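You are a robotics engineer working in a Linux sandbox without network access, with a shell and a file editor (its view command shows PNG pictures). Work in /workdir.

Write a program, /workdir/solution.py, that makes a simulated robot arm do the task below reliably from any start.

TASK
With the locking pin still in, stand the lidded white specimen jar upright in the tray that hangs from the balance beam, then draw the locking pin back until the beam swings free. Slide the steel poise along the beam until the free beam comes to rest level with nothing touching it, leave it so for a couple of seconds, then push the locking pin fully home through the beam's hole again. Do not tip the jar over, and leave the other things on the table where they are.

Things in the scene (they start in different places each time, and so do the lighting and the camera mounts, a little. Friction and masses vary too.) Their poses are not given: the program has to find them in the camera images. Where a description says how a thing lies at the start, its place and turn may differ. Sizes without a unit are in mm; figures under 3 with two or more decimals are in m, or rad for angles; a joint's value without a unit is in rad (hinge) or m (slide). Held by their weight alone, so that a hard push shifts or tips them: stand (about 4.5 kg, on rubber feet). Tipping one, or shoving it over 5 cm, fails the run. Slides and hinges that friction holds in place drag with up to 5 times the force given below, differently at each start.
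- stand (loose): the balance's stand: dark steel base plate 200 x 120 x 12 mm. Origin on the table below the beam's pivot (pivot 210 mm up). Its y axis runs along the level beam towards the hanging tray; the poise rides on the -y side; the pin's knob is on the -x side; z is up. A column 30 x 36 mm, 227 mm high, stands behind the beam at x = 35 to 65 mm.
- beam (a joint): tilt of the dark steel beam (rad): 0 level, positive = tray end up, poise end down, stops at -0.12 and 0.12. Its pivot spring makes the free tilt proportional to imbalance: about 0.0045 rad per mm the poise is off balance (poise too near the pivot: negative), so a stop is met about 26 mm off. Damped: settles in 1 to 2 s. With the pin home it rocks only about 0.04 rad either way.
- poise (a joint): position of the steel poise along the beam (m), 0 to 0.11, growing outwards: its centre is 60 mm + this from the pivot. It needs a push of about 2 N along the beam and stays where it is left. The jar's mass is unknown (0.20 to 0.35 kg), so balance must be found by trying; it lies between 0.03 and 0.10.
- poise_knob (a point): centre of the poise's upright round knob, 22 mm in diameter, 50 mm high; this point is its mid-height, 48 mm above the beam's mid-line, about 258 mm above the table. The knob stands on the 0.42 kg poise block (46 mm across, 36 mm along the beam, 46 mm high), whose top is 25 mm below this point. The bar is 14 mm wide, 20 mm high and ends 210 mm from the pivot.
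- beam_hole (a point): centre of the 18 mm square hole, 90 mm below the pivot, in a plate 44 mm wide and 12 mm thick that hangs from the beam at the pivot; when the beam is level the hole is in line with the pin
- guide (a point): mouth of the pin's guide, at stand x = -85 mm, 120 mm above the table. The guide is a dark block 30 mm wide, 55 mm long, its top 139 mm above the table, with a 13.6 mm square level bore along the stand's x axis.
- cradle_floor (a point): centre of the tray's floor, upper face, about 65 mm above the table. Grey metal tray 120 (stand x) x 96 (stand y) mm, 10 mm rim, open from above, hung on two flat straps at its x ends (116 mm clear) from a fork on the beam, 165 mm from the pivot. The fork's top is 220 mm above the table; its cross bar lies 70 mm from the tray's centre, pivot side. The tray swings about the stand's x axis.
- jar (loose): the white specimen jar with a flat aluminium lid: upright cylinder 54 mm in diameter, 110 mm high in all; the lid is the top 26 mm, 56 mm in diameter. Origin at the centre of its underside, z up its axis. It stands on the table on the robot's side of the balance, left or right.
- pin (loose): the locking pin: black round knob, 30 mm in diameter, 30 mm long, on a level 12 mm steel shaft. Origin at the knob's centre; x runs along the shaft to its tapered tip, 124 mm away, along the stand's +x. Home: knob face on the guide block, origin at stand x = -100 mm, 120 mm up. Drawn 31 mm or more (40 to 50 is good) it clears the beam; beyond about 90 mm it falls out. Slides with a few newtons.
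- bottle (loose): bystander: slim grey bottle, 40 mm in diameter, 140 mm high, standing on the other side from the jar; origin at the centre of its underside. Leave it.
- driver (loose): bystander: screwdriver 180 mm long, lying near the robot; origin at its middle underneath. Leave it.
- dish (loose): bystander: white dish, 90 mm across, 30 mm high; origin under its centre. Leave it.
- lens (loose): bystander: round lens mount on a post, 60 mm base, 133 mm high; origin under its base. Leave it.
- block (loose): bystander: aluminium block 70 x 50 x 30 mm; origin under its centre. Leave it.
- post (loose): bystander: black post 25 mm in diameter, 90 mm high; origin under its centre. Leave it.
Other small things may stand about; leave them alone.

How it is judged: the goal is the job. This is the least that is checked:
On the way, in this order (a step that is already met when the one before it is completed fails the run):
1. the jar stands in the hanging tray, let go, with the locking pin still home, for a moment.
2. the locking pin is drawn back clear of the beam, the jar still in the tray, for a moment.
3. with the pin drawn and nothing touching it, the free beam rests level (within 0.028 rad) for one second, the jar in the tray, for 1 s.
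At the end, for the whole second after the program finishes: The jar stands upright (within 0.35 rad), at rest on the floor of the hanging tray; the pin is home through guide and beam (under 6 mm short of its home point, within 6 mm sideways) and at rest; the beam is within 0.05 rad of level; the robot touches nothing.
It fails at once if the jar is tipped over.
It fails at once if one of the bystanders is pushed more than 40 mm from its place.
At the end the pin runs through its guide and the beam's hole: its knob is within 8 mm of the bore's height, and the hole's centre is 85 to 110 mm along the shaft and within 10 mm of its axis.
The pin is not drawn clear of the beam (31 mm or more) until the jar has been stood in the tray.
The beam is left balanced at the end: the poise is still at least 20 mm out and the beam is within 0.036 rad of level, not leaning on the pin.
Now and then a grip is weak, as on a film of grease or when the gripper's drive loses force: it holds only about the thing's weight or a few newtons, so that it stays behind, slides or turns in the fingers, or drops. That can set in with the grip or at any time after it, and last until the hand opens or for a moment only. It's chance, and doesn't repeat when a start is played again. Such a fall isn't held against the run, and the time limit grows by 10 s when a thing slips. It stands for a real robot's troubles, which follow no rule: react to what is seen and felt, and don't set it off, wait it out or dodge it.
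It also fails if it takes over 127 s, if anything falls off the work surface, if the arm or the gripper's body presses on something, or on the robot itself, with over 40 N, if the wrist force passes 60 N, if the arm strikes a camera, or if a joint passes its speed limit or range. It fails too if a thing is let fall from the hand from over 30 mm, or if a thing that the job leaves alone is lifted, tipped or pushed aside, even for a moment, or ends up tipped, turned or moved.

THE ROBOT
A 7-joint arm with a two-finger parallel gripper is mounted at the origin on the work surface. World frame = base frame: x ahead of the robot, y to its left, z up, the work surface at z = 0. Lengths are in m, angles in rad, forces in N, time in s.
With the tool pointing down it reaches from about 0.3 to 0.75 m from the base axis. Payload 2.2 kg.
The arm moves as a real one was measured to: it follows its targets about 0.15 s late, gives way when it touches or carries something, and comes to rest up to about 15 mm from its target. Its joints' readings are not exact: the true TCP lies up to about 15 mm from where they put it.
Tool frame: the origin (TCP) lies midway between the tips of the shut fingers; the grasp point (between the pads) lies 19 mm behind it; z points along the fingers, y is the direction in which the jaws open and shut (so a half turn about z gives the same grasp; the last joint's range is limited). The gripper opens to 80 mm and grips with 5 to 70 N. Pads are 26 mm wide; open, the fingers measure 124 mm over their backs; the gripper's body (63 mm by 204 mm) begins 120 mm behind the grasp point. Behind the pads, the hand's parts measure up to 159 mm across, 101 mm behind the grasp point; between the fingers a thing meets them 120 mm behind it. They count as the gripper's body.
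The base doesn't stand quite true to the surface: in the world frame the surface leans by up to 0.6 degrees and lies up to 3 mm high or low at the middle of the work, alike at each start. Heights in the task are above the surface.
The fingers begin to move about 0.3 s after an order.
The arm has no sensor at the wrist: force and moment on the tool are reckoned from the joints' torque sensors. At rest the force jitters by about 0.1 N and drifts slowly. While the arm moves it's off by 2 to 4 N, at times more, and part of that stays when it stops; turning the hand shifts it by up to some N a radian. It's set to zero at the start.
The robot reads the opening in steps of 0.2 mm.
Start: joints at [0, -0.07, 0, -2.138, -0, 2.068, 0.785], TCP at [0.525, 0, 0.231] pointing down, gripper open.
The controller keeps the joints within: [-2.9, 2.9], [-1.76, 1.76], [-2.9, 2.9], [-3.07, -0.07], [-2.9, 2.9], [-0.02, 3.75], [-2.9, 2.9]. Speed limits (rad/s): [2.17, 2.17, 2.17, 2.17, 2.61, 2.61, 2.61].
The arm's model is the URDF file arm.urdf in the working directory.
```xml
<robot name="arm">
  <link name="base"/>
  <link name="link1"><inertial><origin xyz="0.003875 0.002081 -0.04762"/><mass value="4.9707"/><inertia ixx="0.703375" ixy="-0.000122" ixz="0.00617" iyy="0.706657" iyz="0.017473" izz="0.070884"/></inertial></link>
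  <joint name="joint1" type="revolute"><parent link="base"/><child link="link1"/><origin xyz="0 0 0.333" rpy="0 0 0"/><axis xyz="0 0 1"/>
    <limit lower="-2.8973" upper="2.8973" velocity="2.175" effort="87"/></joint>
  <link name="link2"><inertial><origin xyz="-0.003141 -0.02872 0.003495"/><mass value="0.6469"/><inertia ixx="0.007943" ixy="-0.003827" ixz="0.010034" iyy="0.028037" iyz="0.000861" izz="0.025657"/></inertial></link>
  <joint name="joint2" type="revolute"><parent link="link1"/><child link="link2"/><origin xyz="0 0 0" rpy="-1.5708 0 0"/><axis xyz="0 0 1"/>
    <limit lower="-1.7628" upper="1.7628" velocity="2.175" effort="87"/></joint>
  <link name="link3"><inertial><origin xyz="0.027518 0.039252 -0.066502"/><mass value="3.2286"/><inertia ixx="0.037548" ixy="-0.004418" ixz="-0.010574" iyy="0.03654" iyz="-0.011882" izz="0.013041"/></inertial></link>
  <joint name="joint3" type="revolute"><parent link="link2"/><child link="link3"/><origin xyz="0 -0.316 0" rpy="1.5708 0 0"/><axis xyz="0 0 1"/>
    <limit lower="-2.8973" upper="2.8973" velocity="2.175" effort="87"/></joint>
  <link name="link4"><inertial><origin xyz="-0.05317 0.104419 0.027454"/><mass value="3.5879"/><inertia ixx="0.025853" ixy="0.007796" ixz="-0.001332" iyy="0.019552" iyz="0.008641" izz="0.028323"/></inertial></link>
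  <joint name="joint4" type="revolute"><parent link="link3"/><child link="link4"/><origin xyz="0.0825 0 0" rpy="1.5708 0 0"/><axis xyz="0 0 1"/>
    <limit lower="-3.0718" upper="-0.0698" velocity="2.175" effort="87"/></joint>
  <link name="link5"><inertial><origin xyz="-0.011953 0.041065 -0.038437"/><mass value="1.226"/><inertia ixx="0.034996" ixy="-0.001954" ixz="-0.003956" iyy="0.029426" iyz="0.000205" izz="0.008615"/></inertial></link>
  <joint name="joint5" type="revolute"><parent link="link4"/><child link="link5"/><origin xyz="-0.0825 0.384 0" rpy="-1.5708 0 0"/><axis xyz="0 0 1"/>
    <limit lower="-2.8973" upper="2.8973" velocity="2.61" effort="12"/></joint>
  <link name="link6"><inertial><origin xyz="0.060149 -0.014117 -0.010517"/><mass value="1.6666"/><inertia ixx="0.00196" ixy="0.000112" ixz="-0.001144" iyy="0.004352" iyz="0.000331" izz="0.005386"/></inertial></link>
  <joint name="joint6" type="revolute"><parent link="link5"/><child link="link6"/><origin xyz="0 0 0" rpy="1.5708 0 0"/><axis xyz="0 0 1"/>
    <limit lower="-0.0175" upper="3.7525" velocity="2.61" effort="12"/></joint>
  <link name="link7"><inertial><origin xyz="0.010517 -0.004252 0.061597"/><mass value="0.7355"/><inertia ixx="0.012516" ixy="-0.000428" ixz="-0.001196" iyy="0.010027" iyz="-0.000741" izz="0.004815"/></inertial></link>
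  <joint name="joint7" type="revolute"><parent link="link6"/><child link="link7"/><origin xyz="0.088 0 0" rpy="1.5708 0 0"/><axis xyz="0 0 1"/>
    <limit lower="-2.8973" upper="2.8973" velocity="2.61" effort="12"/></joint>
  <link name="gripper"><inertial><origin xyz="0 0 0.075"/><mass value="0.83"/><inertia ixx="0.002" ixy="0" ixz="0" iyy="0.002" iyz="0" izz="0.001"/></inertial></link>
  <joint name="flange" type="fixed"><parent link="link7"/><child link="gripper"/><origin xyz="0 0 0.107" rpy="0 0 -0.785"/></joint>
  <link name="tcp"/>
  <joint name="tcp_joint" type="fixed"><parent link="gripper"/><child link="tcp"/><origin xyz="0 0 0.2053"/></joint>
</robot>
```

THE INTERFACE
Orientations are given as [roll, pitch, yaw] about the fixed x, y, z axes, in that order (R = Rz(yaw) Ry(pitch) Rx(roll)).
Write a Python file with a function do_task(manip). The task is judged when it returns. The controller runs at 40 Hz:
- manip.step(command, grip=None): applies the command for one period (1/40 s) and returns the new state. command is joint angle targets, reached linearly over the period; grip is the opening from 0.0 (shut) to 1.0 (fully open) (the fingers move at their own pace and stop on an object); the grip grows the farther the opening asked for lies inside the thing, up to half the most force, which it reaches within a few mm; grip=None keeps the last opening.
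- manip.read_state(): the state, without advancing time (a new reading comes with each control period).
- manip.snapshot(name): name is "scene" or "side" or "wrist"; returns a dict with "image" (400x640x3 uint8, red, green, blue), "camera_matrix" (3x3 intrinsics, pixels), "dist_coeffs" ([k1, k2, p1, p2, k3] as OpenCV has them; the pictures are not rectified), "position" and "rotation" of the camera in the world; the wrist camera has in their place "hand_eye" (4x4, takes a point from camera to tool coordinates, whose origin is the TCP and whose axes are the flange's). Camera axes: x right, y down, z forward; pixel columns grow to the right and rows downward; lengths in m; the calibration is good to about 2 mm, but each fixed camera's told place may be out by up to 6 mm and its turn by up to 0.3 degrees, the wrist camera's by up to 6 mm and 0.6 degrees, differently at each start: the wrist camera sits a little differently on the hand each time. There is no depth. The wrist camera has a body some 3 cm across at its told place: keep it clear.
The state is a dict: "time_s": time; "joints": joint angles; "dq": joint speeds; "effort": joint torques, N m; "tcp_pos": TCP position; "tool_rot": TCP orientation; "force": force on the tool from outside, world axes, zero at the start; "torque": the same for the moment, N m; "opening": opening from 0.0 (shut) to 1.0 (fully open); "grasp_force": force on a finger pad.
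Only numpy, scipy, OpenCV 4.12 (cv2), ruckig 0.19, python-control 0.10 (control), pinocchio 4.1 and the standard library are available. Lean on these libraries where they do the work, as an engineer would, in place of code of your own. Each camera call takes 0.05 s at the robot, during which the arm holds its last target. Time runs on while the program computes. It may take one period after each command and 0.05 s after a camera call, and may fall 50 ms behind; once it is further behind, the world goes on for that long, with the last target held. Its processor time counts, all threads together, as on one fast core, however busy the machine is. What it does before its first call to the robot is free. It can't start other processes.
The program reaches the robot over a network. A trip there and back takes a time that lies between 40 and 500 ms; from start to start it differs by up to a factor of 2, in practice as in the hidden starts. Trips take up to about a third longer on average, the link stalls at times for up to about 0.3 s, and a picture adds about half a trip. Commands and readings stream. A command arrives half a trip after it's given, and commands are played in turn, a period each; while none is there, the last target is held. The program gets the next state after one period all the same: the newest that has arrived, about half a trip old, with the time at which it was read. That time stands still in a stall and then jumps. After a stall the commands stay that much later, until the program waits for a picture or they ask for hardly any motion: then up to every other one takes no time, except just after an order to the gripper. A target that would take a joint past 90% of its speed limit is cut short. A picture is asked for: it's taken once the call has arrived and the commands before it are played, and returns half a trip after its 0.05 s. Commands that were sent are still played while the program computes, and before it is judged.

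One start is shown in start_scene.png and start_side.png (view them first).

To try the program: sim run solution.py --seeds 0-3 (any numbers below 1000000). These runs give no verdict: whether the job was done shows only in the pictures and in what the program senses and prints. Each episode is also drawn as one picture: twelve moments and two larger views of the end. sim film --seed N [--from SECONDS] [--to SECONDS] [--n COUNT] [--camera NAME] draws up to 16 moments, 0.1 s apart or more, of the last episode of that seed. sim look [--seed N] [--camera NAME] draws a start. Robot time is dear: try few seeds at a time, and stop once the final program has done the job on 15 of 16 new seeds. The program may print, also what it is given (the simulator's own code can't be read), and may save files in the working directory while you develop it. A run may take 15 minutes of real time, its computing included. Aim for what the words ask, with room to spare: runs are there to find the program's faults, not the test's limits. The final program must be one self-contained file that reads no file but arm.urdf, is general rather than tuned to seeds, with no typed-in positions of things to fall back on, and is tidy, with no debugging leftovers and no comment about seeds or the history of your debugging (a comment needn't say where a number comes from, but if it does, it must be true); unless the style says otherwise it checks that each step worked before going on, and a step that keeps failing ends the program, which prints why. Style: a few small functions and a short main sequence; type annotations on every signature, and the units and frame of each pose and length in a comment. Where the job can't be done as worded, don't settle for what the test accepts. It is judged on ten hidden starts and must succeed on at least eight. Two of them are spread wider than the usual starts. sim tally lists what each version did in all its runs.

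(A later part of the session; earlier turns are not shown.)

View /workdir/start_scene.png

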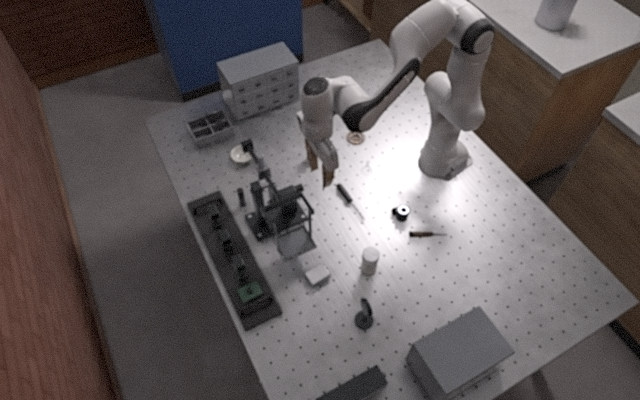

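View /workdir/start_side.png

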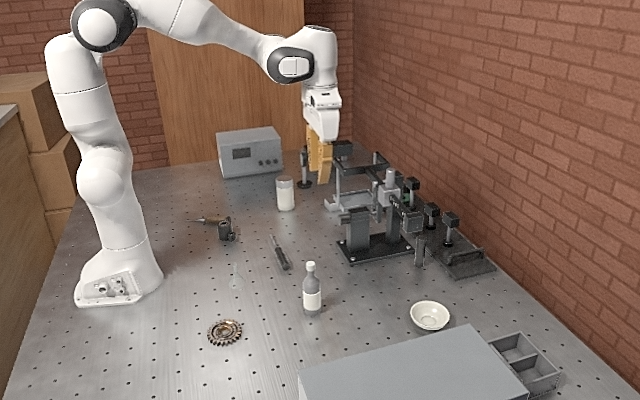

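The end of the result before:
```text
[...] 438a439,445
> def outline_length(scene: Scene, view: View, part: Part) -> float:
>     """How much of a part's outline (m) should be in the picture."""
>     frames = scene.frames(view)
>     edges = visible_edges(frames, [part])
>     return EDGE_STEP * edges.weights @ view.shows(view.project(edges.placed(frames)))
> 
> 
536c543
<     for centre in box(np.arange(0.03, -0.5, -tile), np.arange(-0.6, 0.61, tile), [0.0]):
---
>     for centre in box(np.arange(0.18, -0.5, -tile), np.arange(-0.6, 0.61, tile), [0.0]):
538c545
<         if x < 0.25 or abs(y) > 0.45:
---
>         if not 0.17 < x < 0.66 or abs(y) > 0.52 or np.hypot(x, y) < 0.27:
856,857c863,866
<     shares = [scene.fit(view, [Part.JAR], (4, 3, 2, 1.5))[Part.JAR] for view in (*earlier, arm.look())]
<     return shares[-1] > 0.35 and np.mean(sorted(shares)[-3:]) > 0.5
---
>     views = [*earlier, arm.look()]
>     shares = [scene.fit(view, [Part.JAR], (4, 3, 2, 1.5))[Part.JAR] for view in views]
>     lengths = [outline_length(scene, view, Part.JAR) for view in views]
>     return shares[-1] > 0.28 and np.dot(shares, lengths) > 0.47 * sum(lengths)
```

```bash
cd /workdir; md5sum solution.py; sim run solution.py --seeds 200-205 2>&1 | tail -120
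```

```text
74b3b89ef6c969b81db37419f80021cf  solution.py
seed 200: ran (81.04 s, 1.28 s of it while the program computed)
  peaks (forces smoothed over 0.04 s; joint_speed as a share of its limit): {'wrist_N': 9.33, 'joint_speed': 0.6}
  printed:
      4.5 s: survey done: beam +0.058 rad, poise 7.8 mm, pin -0.4 mm out
     29.6 s: load_tray done: beam -0.055 rad, poise 7.5 mm, pin 0.0 mm out
     38.7 s: draw_pin done: beam -0.122 rad, poise 6.3 mm, pin 46.2 mm out
     56.4 s: with the poise at 65.6 mm the beam rests at +0.059 rad
     68.8 s: with the poise at 53.2 mm the beam rests at +0.004 rad
     70.9 s: balance_beam done: beam +0.004 rad, poise 53.2 mm, pin 46.7 mm out
     78.9 s: lock_beam done: beam +0.004 rad, poise 53.8 mm, pin -0.7 mm out
     79.6 s: check_result done: beam +0.004 rad, poise 53.9 mm, pin -0.7 mm out
seed 201: ran (85.03 s, 1.09 s of it while the program computed)
  peaks (forces smoothed over 0.04 s; joint_speed as a share of its limit): {'wrist_N': 9.58, 'joint_speed': 0.6}
  printed:
      3.9 s: survey done: beam +0.057 rad, poise 17.7 mm, pin -0.4 mm out
     29.1 s: load_tray done: beam -0.055 rad, poise 18.4 mm, pin 0.0 mm out
     37.9 s: draw_pin failed: the pin is -0 mm out
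     46.5 s: draw_pin done: beam -0.124 rad, poise 17.3 mm, pin 46.8 mm out
     61.6 s: with the poise at 71.5 mm the beam rests at +0.104 rad
     73.2 s: with the poise at 49.4 mm the beam rests at +0.004 rad
     75.3 s: balance_beam done: beam +0.005 rad, poise 49.4 mm, pin 47.1 mm out
     83.0 s: lock_beam done: beam +0.004 rad, poise 49.6 mm, pin -0.7 mm out
     83.6 s: check_result done: beam +0.004 rad, poise 49.6 mm, pin -0.8 mm out
seed 202: ran (68.93 s, 0.99 s of it while the program computed)
  peaks (forces smoothed over 0.04 s; joint_speed as a share of its limit): {'wrist_N': 6.04, 'joint_speed': 0.6}
  printed:
      4.1 s: survey done: beam +0.055 rad, poise 16.3 mm, pin 0.2 mm out
     17.4 s: the grip on the jar is weak; taking it again
     33.1 s: load_tray done: beam -0.060 rad, poise 17.0 mm, pin 0.0 mm out
     42.0 s: draw_pin done: beam -0.123 rad, poise 16.8 mm, pin 48.2 mm out
     56.8 s: with the poise at 70.8 mm the beam rests at +0.006 rad
     59.0 s: balance_beam done: beam +0.006 rad, poise 70.8 mm, pin 47.7 mm out
     66.9 s: lock_beam done: beam +0.003 rad, poise 70.6 mm, pin -0.4 mm out
     67.5 s: check_result done: beam +0.003 rad, poise 70.8 mm, pin -0.4 mm out
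seed 203: ran (84.44 s, 1.06 s of it while the program computed)
  peaks (forces smoothed over 0.04 s; joint_speed as a share of its limit): {'wrist_N': 5.72, 'joint_speed': 0.6}
  printed:
      4.1 s: survey done: beam +0.055 rad, poise 16.9 mm, pin -0.2 mm out
     29.0 s: load_tray done: beam -0.060 rad, poise 17.0 mm, pin 0.0 mm out
     38.0 s: draw_pin failed: the pin is -0 mm out
     47.0 s: draw_pin done: beam -0.124 rad, poise 16.5 mm, pin 48.6 mm out
     61.3 s: with the poise at 71.9 mm the beam rests at -0.036 rad
     72.3 s: with the poise at 79.1 mm the beam rests at -0.004 rad
     74.4 s: balance_beam done: beam -0.004 rad, poise 79.1 mm, pin 47.9 mm out
     82.3 s: lock_beam done: beam -0.006 rad, poise 79.6 mm, pin -0.3 mm out
     82.9 s: check_result done: beam -0.005 rad, poise 79.3 mm, pin -0.3 mm out
seed 204: ran (64.48 s, 1.02 s of it while the program computed)
  peaks (forces smoothed over 0.04 s; joint_speed as a share of its limit): {'wrist_N': 9.97, 'joint_speed': 0.6}
  printed:
      4.1 s: survey done: beam +0.056 rad, poise 14.5 mm, pin -0.3 mm out
     27.6 s: load_tray done: beam -0.058 rad, poise 14.6 mm, pin 0.0 mm out
     36.4 s: draw_pin done: beam -0.125 rad, poise 14.3 mm, pin 48.0 mm out
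     52.5 s: with the poise at 68.9 mm the beam rests at -0.001 rad
     54.6 s: balance_beam done: beam -0.001 rad, poise 68.9 mm, pin 47.7 mm out
     62.5 s: lock_beam done: beam -0.004 rad, poise 68.8 mm, pin -0.5 mm out
     63.0 s: check_result done: beam -0.004 rad, poise 68.8 mm, pin -0.5 mm out
seed 205: ran (63.19 s, 0.91 s of it while the program computed)
  peaks (forces smoothed over 0.04 s; joint_speed as a share of its limit): {'wrist_N': 9.03, 'joint_speed': 0.6}
  printed:
      4.1 s: survey done: beam +0.057 rad, poise 18.3 mm, pin -0.3 mm out
     28.2 s: load_tray done: beam -0.057 rad, poise 18.3 mm, pin 0.0 mm out
     37.0 s: draw_pin done: beam -0.122 rad, poise 17.8 mm, pin 47.3 mm out
     51.0 s: with the poise at 72.1 mm the beam rests at -0.010 rad
     53.2 s: balance_beam done: beam -0.010 rad, poise 72.1 mm, pin 47.4 mm out
     61.1 s: lock_beam done: beam -0.010 rad, poise 71.9 mm, pin -0.7 mm out
     61.7 s: check_result done: beam -0.010 rad, poise 71.9 mm, pin -0.9 mm out
seed 200 drawn, picture: /workdir/pics/film_40_200.png
seed 201 drawn, picture: /workdir/pics/film_40_201.png
seed 202 drawn, picture: /workdir/pics/film_40_202.png
seed 203 drawn, picture: /workdir/pics/film_40_203.png
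seed 204 drawn, picture: /workdir/pics/film_40_204.png
seed 205 drawn, picture: /workdir/pics/film_40_205.png
6 run
```

```bash
cd /workdir; sim film --seed 201 --from 31.5 --to 45 --n 16 --camera wrist; sim film --seed 203 --from 31.5 --to 45.5 --n 16 --camera wrist
```

```text
picture: /workdir/pics/part_2_201.png
picture: /workdir/pics/part_3_203.png
```

View /workdir/pics/part_2_201.png

View /workdir/pics/part_3_203.png

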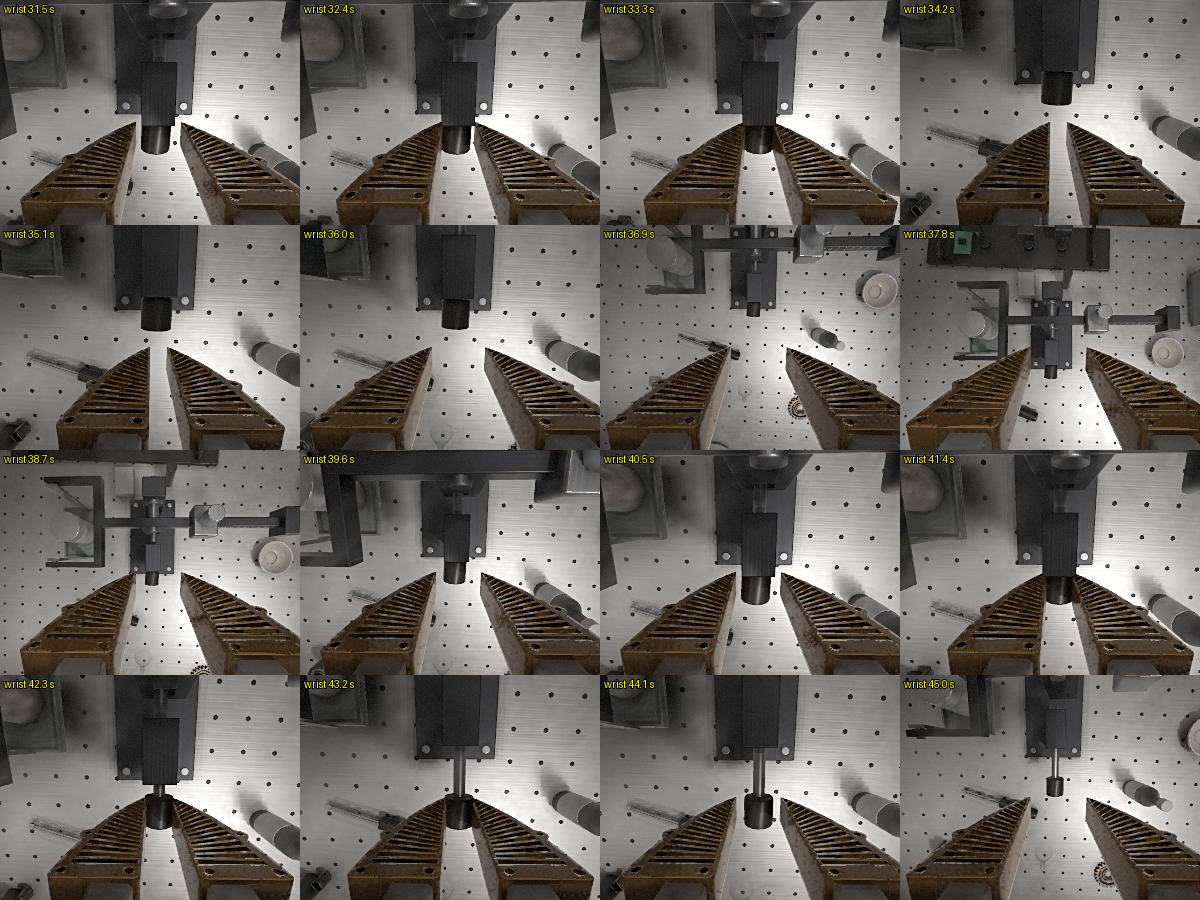

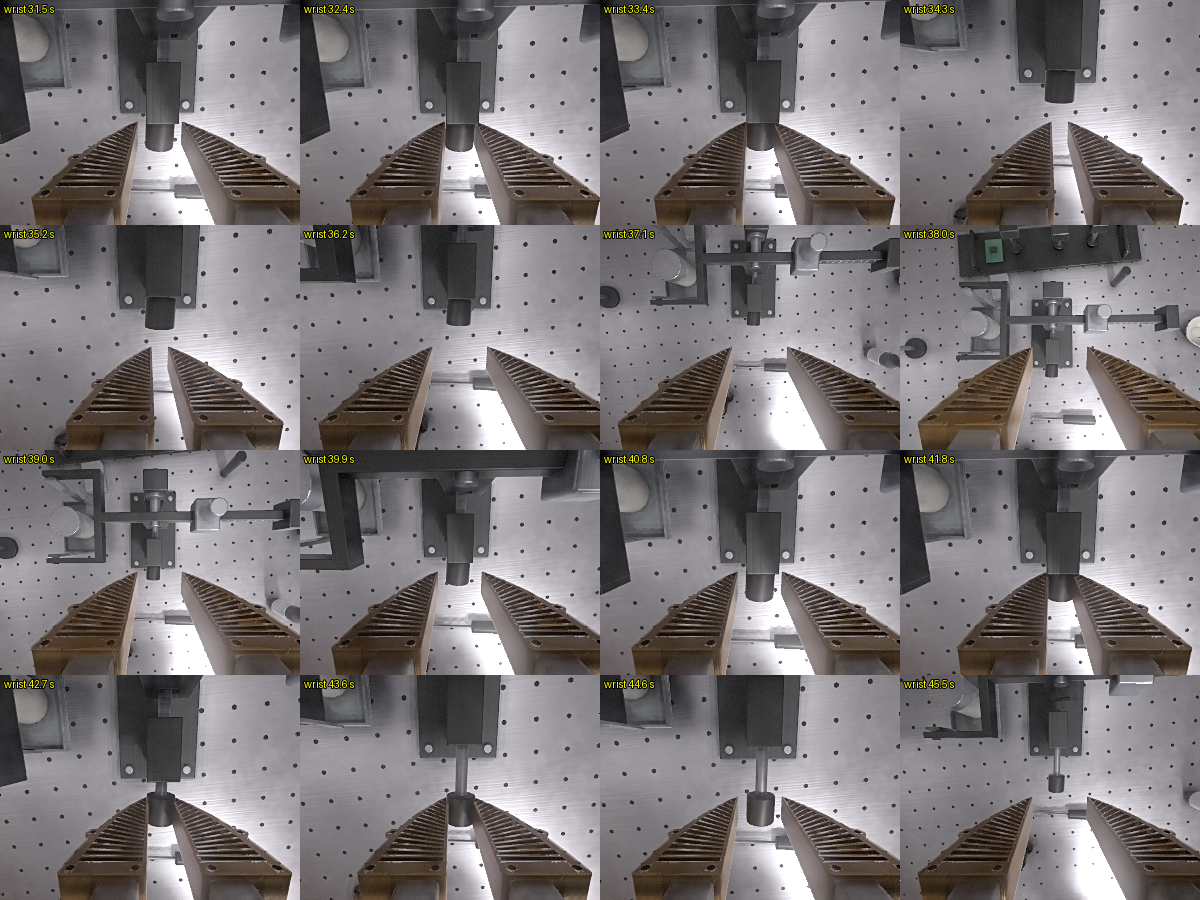

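```bash
cd /workdir; sim run solution.py --seeds 206-215 2>&1 | tail -160
```

```text
seed 206: ran (79.58 s, 1.45 s of it while the program computed)
  peaks (forces smoothed over 0.04 s; joint_speed as a share of its limit): {'wrist_N': 10.01, 'joint_speed': 0.6}
  printed:
      4.5 s: survey done: beam +0.056 rad, poise 17.0 mm, pin -0.0 mm out
     30.0 s: load_tray done: beam -0.057 rad, poise 16.9 mm, pin 0.0 mm out
     39.2 s: draw_pin done: beam -0.123 rad, poise 16.0 mm, pin 46.9 mm out
     56.0 s: with the poise at 70.9 mm the beam rests at -0.028 rad
     67.2 s: with the poise at 76.4 mm the beam rests at -0.003 rad
     69.4 s: balance_beam done: beam -0.004 rad, poise 76.4 mm, pin 47.1 mm out
     77.4 s: lock_beam done: beam -0.004 rad, poise 76.9 mm, pin -0.5 mm out
     78.1 s: check_result done: beam -0.004 rad, poise 76.9 mm, pin -0.5 mm out
seed 207: ran (77.93 s, 1.12 s of it while the program computed)
  peaks (forces smoothed over 0.04 s; joint_speed as a share of its limit): {'wrist_N': 10.26, 'joint_speed': 0.61}
  printed:
      3.9 s: survey done: beam +0.057 rad, poise 9.1 mm, pin -0.1 mm out
     26.8 s: load_tray done: beam -0.058 rad, poise 8.7 mm, pin 0.0 mm out
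     35.1 s: draw_pin failed: the pin is -0 mm out
     43.3 s: draw_pin done: beam -0.122 rad, poise 8.5 mm, pin 48.5 mm out
     56.1 s: with the poise at 67.5 mm the beam rests at -0.023 rad
     66.5 s: with the poise at 72.5 mm the beam rests at -0.002 rad
     68.5 s: balance_beam done: beam -0.002 rad, poise 72.5 mm, pin 48.4 mm out
     76.1 s: lock_beam done: beam -0.002 rad, poise 72.2 mm, pin -0.6 mm out
     76.5 s: check_result done: beam -0.002 rad, poise 72.3 mm, pin -0.7 mm out
seed 208: ran (75.3 s, 1.18 s of it while the program computed)
  peaks (forces smoothed over 0.04 s; joint_speed as a share of its limit): {'wrist_N': 10.44, 'joint_speed': 0.6}
  printed:
      3.8 s: survey done: beam +0.056 rad, poise 3.6 mm, pin -0.2 mm out
     31.6 s: load_tray done: beam -0.060 rad, poise 4.0 mm, pin 0.0 mm out
     39.8 s: draw_pin done: beam -0.124 rad, poise 2.8 mm, pin 47.7 mm out
     54.3 s: with the poise at 65.1 mm the beam rests at -0.033 rad
     64.0 s: with the poise at 71.9 mm the beam rests at -0.004 rad
     65.9 s: balance_beam done: beam -0.004 rad, poise 71.8 mm, pin 47.5 mm out
     73.4 s: lock_beam done: beam -0.004 rad, poise 71.6 mm, pin -0.6 mm out
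     73.8 s: check_result done: beam -0.004 rad, poise 71.6 mm, pin -0.6 mm out
seed 209: ran (74.84 s, 1.07 s of it while the program computed)
  peaks (forces smoothed over 0.04 s; joint_speed as a share of its limit): {'wrist_N': 6.23, 'joint_speed': 0.6}
  printed:
      4.2 s: survey done: beam +0.048 rad, poise 7.4 mm, pin -0.1 mm out
     28.0 s: load_tray done: beam -0.043 rad, poise 7.2 mm, pin 0.0 mm out
     36.9 s: draw_pin done: beam -0.123 rad, poise 6.6 mm, pin 46.6 mm out
     52.1 s: with the poise at 66.3 mm the beam rests at +0.030 rad
     62.8 s: with the poise at 60.2 mm the beam rests at +0.001 rad
     64.9 s: balance_beam done: beam +0.000 rad, poise 60.2 mm, pin 47.2 mm out
     72.8 s: lock_beam done: beam +0.000 rad, poise 60.2 mm, pin -0.4 mm out
     73.4 s: check_result done: beam -0.000 rad, poise 60.2 mm, pin -0.5 mm out
seed 210: ran (79.38 s, 1.1 s of it while the program computed)
  peaks (forces smoothed over 0.04 s; joint_speed as a share of its limit): {'wrist_N': 10.91, 'joint_speed': 0.6}
  printed:
      4.0 s: survey done: beam +0.056 rad, poise 12.8 mm, pin 0.2 mm out
     25.8 s: load_tray done: beam -0.062 rad, poise 12.6 mm, pin 0.0 mm out
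     34.3 s: draw_pin failed: the pin is -0 mm out
     42.8 s: draw_pin done: beam -0.125 rad, poise 11.9 mm, pin 46.8 mm out
     57.2 s: with the poise at 69.2 mm the beam rests at -0.048 rad
     67.9 s: with the poise at 79.0 mm the beam rests at -0.003 rad
     69.9 s: balance_beam done: beam -0.003 rad, poise 79.0 mm, pin 47.6 mm out
     77.5 s: lock_beam done: beam -0.001 rad, poise 79.0 mm, pin -0.5 mm out
     78.0 s: check_result done: beam -0.001 rad, poise 79.0 mm, pin -0.5 mm out
seed 211: ran (72.53 s, 1.23 s of it while the program computed)
  peaks (forces smoothed over 0.04 s; joint_speed as a share of its limit): {'wrist_N': 6.27, 'joint_speed': 0.6}
  printed:
      4.1 s: survey done: beam +0.056 rad, poise 12.6 mm, pin -0.6 mm out
     28.4 s: load_tray done: beam -0.059 rad, poise 12.8 mm, pin 0.0 mm out
     37.0 s: draw_pin done: beam -0.124 rad, poise 11.7 mm, pin 46.6 mm out
     50.0 s: with the poise at 69.2 mm the beam rests at -0.020 rad
     60.7 s: with the poise at 73.9 mm the beam rests at +0.000 rad
     62.7 s: balance_beam done: beam +0.000 rad, poise 73.9 mm, pin 46.7 mm out
     70.5 s: lock_beam done: beam -0.001 rad, poise 73.8 mm, pin -0.8 mm out
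     71.1 s: check_result done: beam -0.002 rad, poise 73.8 mm, pin -0.8 mm out
seed 212: ran (54.14 s, 1.82 s of it while the program computed)
  peaks (forces smoothed over 0.04 s; joint_speed as a share of its limit): {'wrist_N': 2.12, 'joint_speed': 0.6}
  printed:
      4.3 s: survey done: beam +0.055 rad, poise 13.6 mm, pin -0.1 mm out
     19.1 s: load_tray failed: cannot find the jar standing on the table
     33.8 s: load_tray failed: cannot find the jar standing on the table
     52.7 s: load_tray failed: cannot find the jar standing on the table
     52.7 s: stopped, as load_tray failed 3 times
seed 213: ran (74.28 s, 0.96 s of it while the program computed)
  peaks (forces smoothed over 0.04 s; joint_speed as a share of its limit): {'wrist_N': 10.78, 'joint_speed': 0.6}
  printed:
      4.1 s: survey done: beam +0.058 rad, poise 2.0 mm, pin -0.4 mm out
     27.2 s: load_tray done: beam -0.057 rad, poise 2.1 mm, pin 0.0 mm out
     35.8 s: draw_pin done: beam -0.121 rad, poise 1.1 mm, pin 46.3 mm out
     51.3 s: with the poise at 64.1 mm the beam rests at -0.055 rad
     62.6 s: with the poise at 75.7 mm the beam rests at -0.003 rad
     64.6 s: balance_beam done: beam -0.003 rad, poise 75.7 mm, pin 47.0 mm out
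     72.3 s: lock_beam done: beam -0.002 rad, poise 75.7 mm, pin -0.6 mm out
     72.8 s: check_result done: beam -0.002 rad, poise 75.7 mm, pin -0.6 mm out
seed 214: ran (81.27 s, 1.29 s of it while the program computed)
  peaks (forces smoothed over 0.04 s; joint_speed as a share of its limit): {'wrist_N': 7.81, 'joint_speed': 0.6}
  printed:
      3.9 s: survey done: beam +0.055 rad, poise 13.5 mm, pin -0.1 mm out
     26.9 s: load_tray done: beam -0.057 rad, poise 13.0 mm, pin 0.0 mm out
     35.2 s: draw_pin done: beam -0.124 rad, poise 12.8 mm, pin 47.0 mm out
     48.5 s: with the poise at 70.4 mm the beam rests at +0.122 rad
     59.5 s: with the poise at 37.5 mm the beam rests at -0.017 rad
     69.8 s: with the poise at 40.1 mm the beam rests at -0.003 rad
     71.7 s: balance_beam done: beam -0.003 rad, poise 39.8 mm, pin 47.3 mm out
     79.3 s: lock_beam done: beam -0.005 rad, poise 41.3 mm, pin -0.5 mm out
     79.8 s: check_result done: beam -0.005 rad, poise 41.4 mm, pin -0.6 mm out
seed 215: ran (75.15 s, 1.14 s of it while the program computed)
  peaks (forces smoothed over 0.04 s; joint_speed as a share of its limit): {'wrist_N': 7.56, 'joint_speed': 0.61}
  printed:
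      4.0 s: survey done: beam +0.053 rad, poise 6.7 mm, pin -0.0 mm out
     27.9 s: load_tray done: beam -0.057 rad, poise 6.4 mm, pin 0.0 mm out
     36.3 s: draw_pin done: beam -0.124 rad, poise 6.2 mm, pin 46.8 mm out
     51.6 s: with the poise at 64.2 mm the beam rests at +0.081 rad
     63.6 s: with the poise at 47.3 mm the beam rests at +0.003 rad
     65.6 s: balance_beam done: beam +0.003 rad, poise 47.4 mm, pin 47.1 mm out
     73.2 s: lock_beam done: beam -0.001 rad, poise 48.1 mm, pin -0.5 mm out
     73.7 s: check_result done: beam -0.001 rad, poise 48.2 mm, pin -0.6 mm out
seed 206 drawn, picture: /workdir/pics/film_50_206.png
seed 207 drawn, picture: /workdir/pics/film_50_207.png
seed 208 drawn, picture: /workdir/pics/film_50_208.png
seed 209 drawn, picture: /workdir/pics/film_50_209.png
seed 210 drawn, picture: /workdir/pics/film_50_210.png
seed 211 drawn, picture: /workdir/pics/film_50_211.png
seed 212 drawn, picture: /workdir/pics/film_50_212.png
seed 213 drawn, picture: /workdir/pics/film_50_213.png
seed 214 drawn, picture: /workdir/pics/film_50_214.png
seed 215 drawn, picture: /workdir/pics/film_50_215.png
10 run
```

View /workdir/pics/film_50_212.png

```bash
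cd /workdir; sim film --seed 212 --from 2.5 --to 19 --n 16 --camera wrist
```

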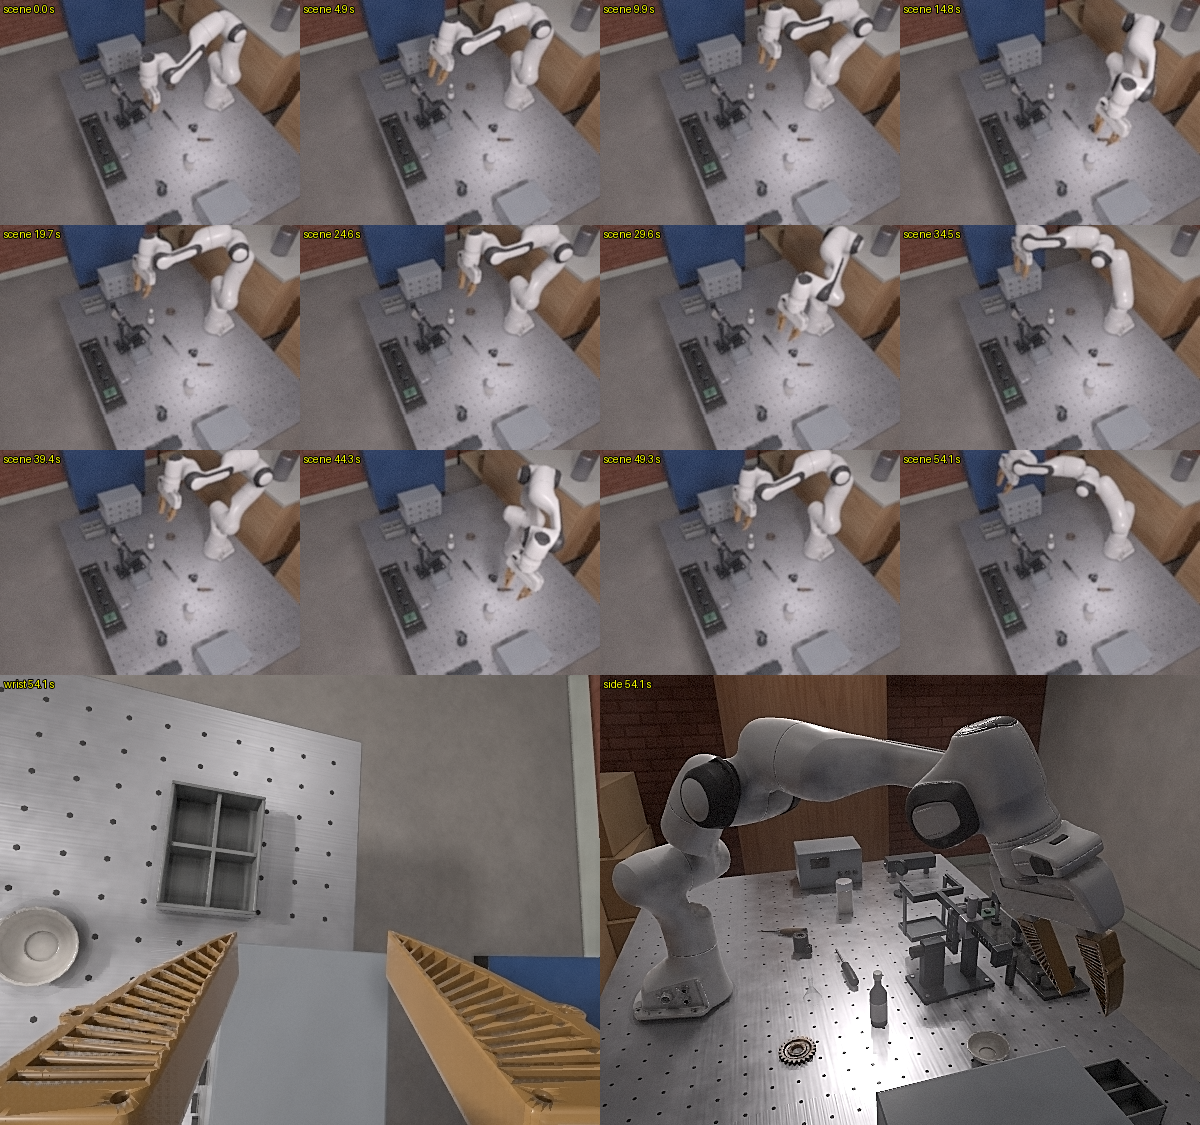

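```text
picture: /workdir/pics/part_4_212.png
```

View /workdir/pics/part_4_212.png

```bash
cd /workdir; cat solution.py dev/search_tail.py dev/wrap_tail.py > dev/search.py; sim run dev/search.py --seeds 212
```

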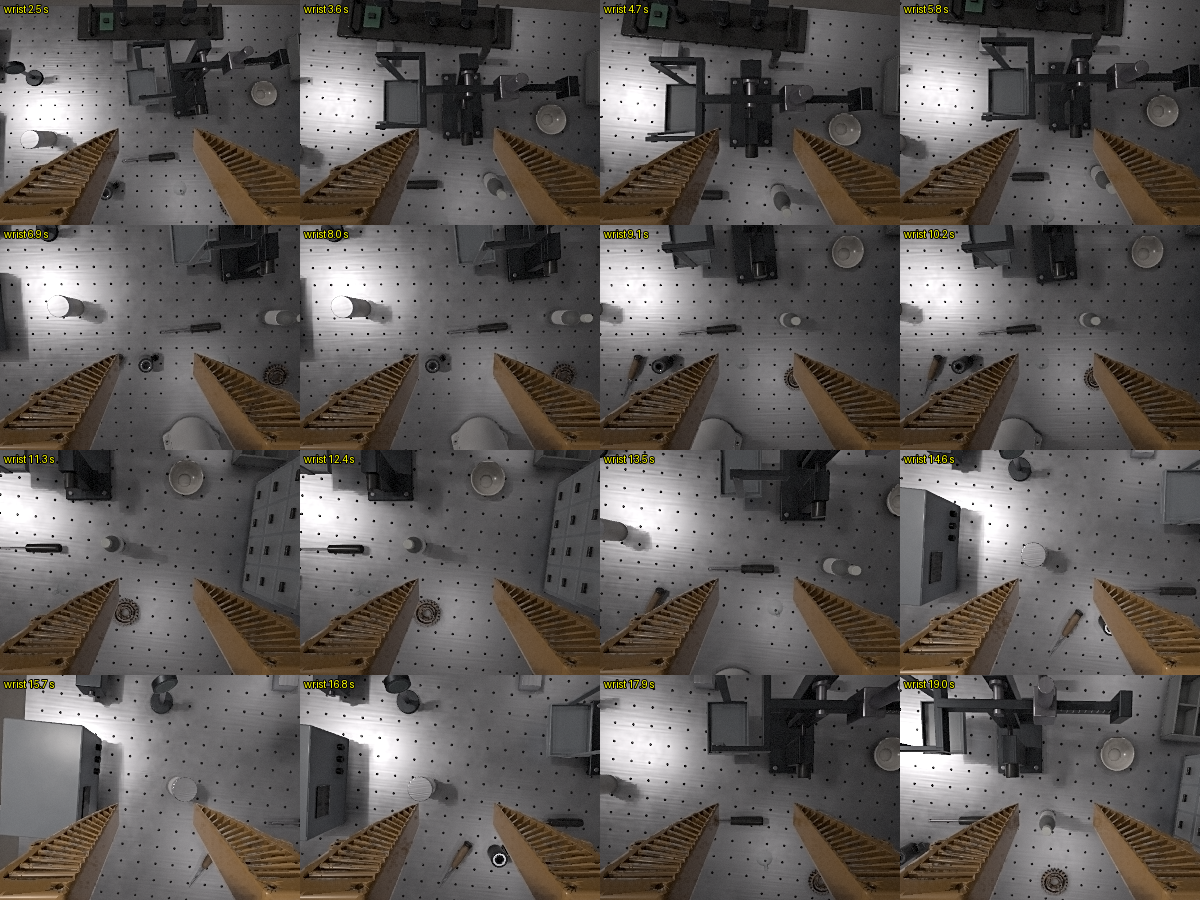

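```text
seed 212: ran (19.62 s, 0.9 s of it while the program computed)
  peaks (forces smoothed over 0.04 s; joint_speed as a share of its limit): {'wrist_N': 2.12, 'joint_speed': 0.59}
  printed:
    cannot find the jar standing on the table
    data/r_83194.pkl
seed 212 drawn, picture: /workdir/pics/film_51_212.png
1 run
```

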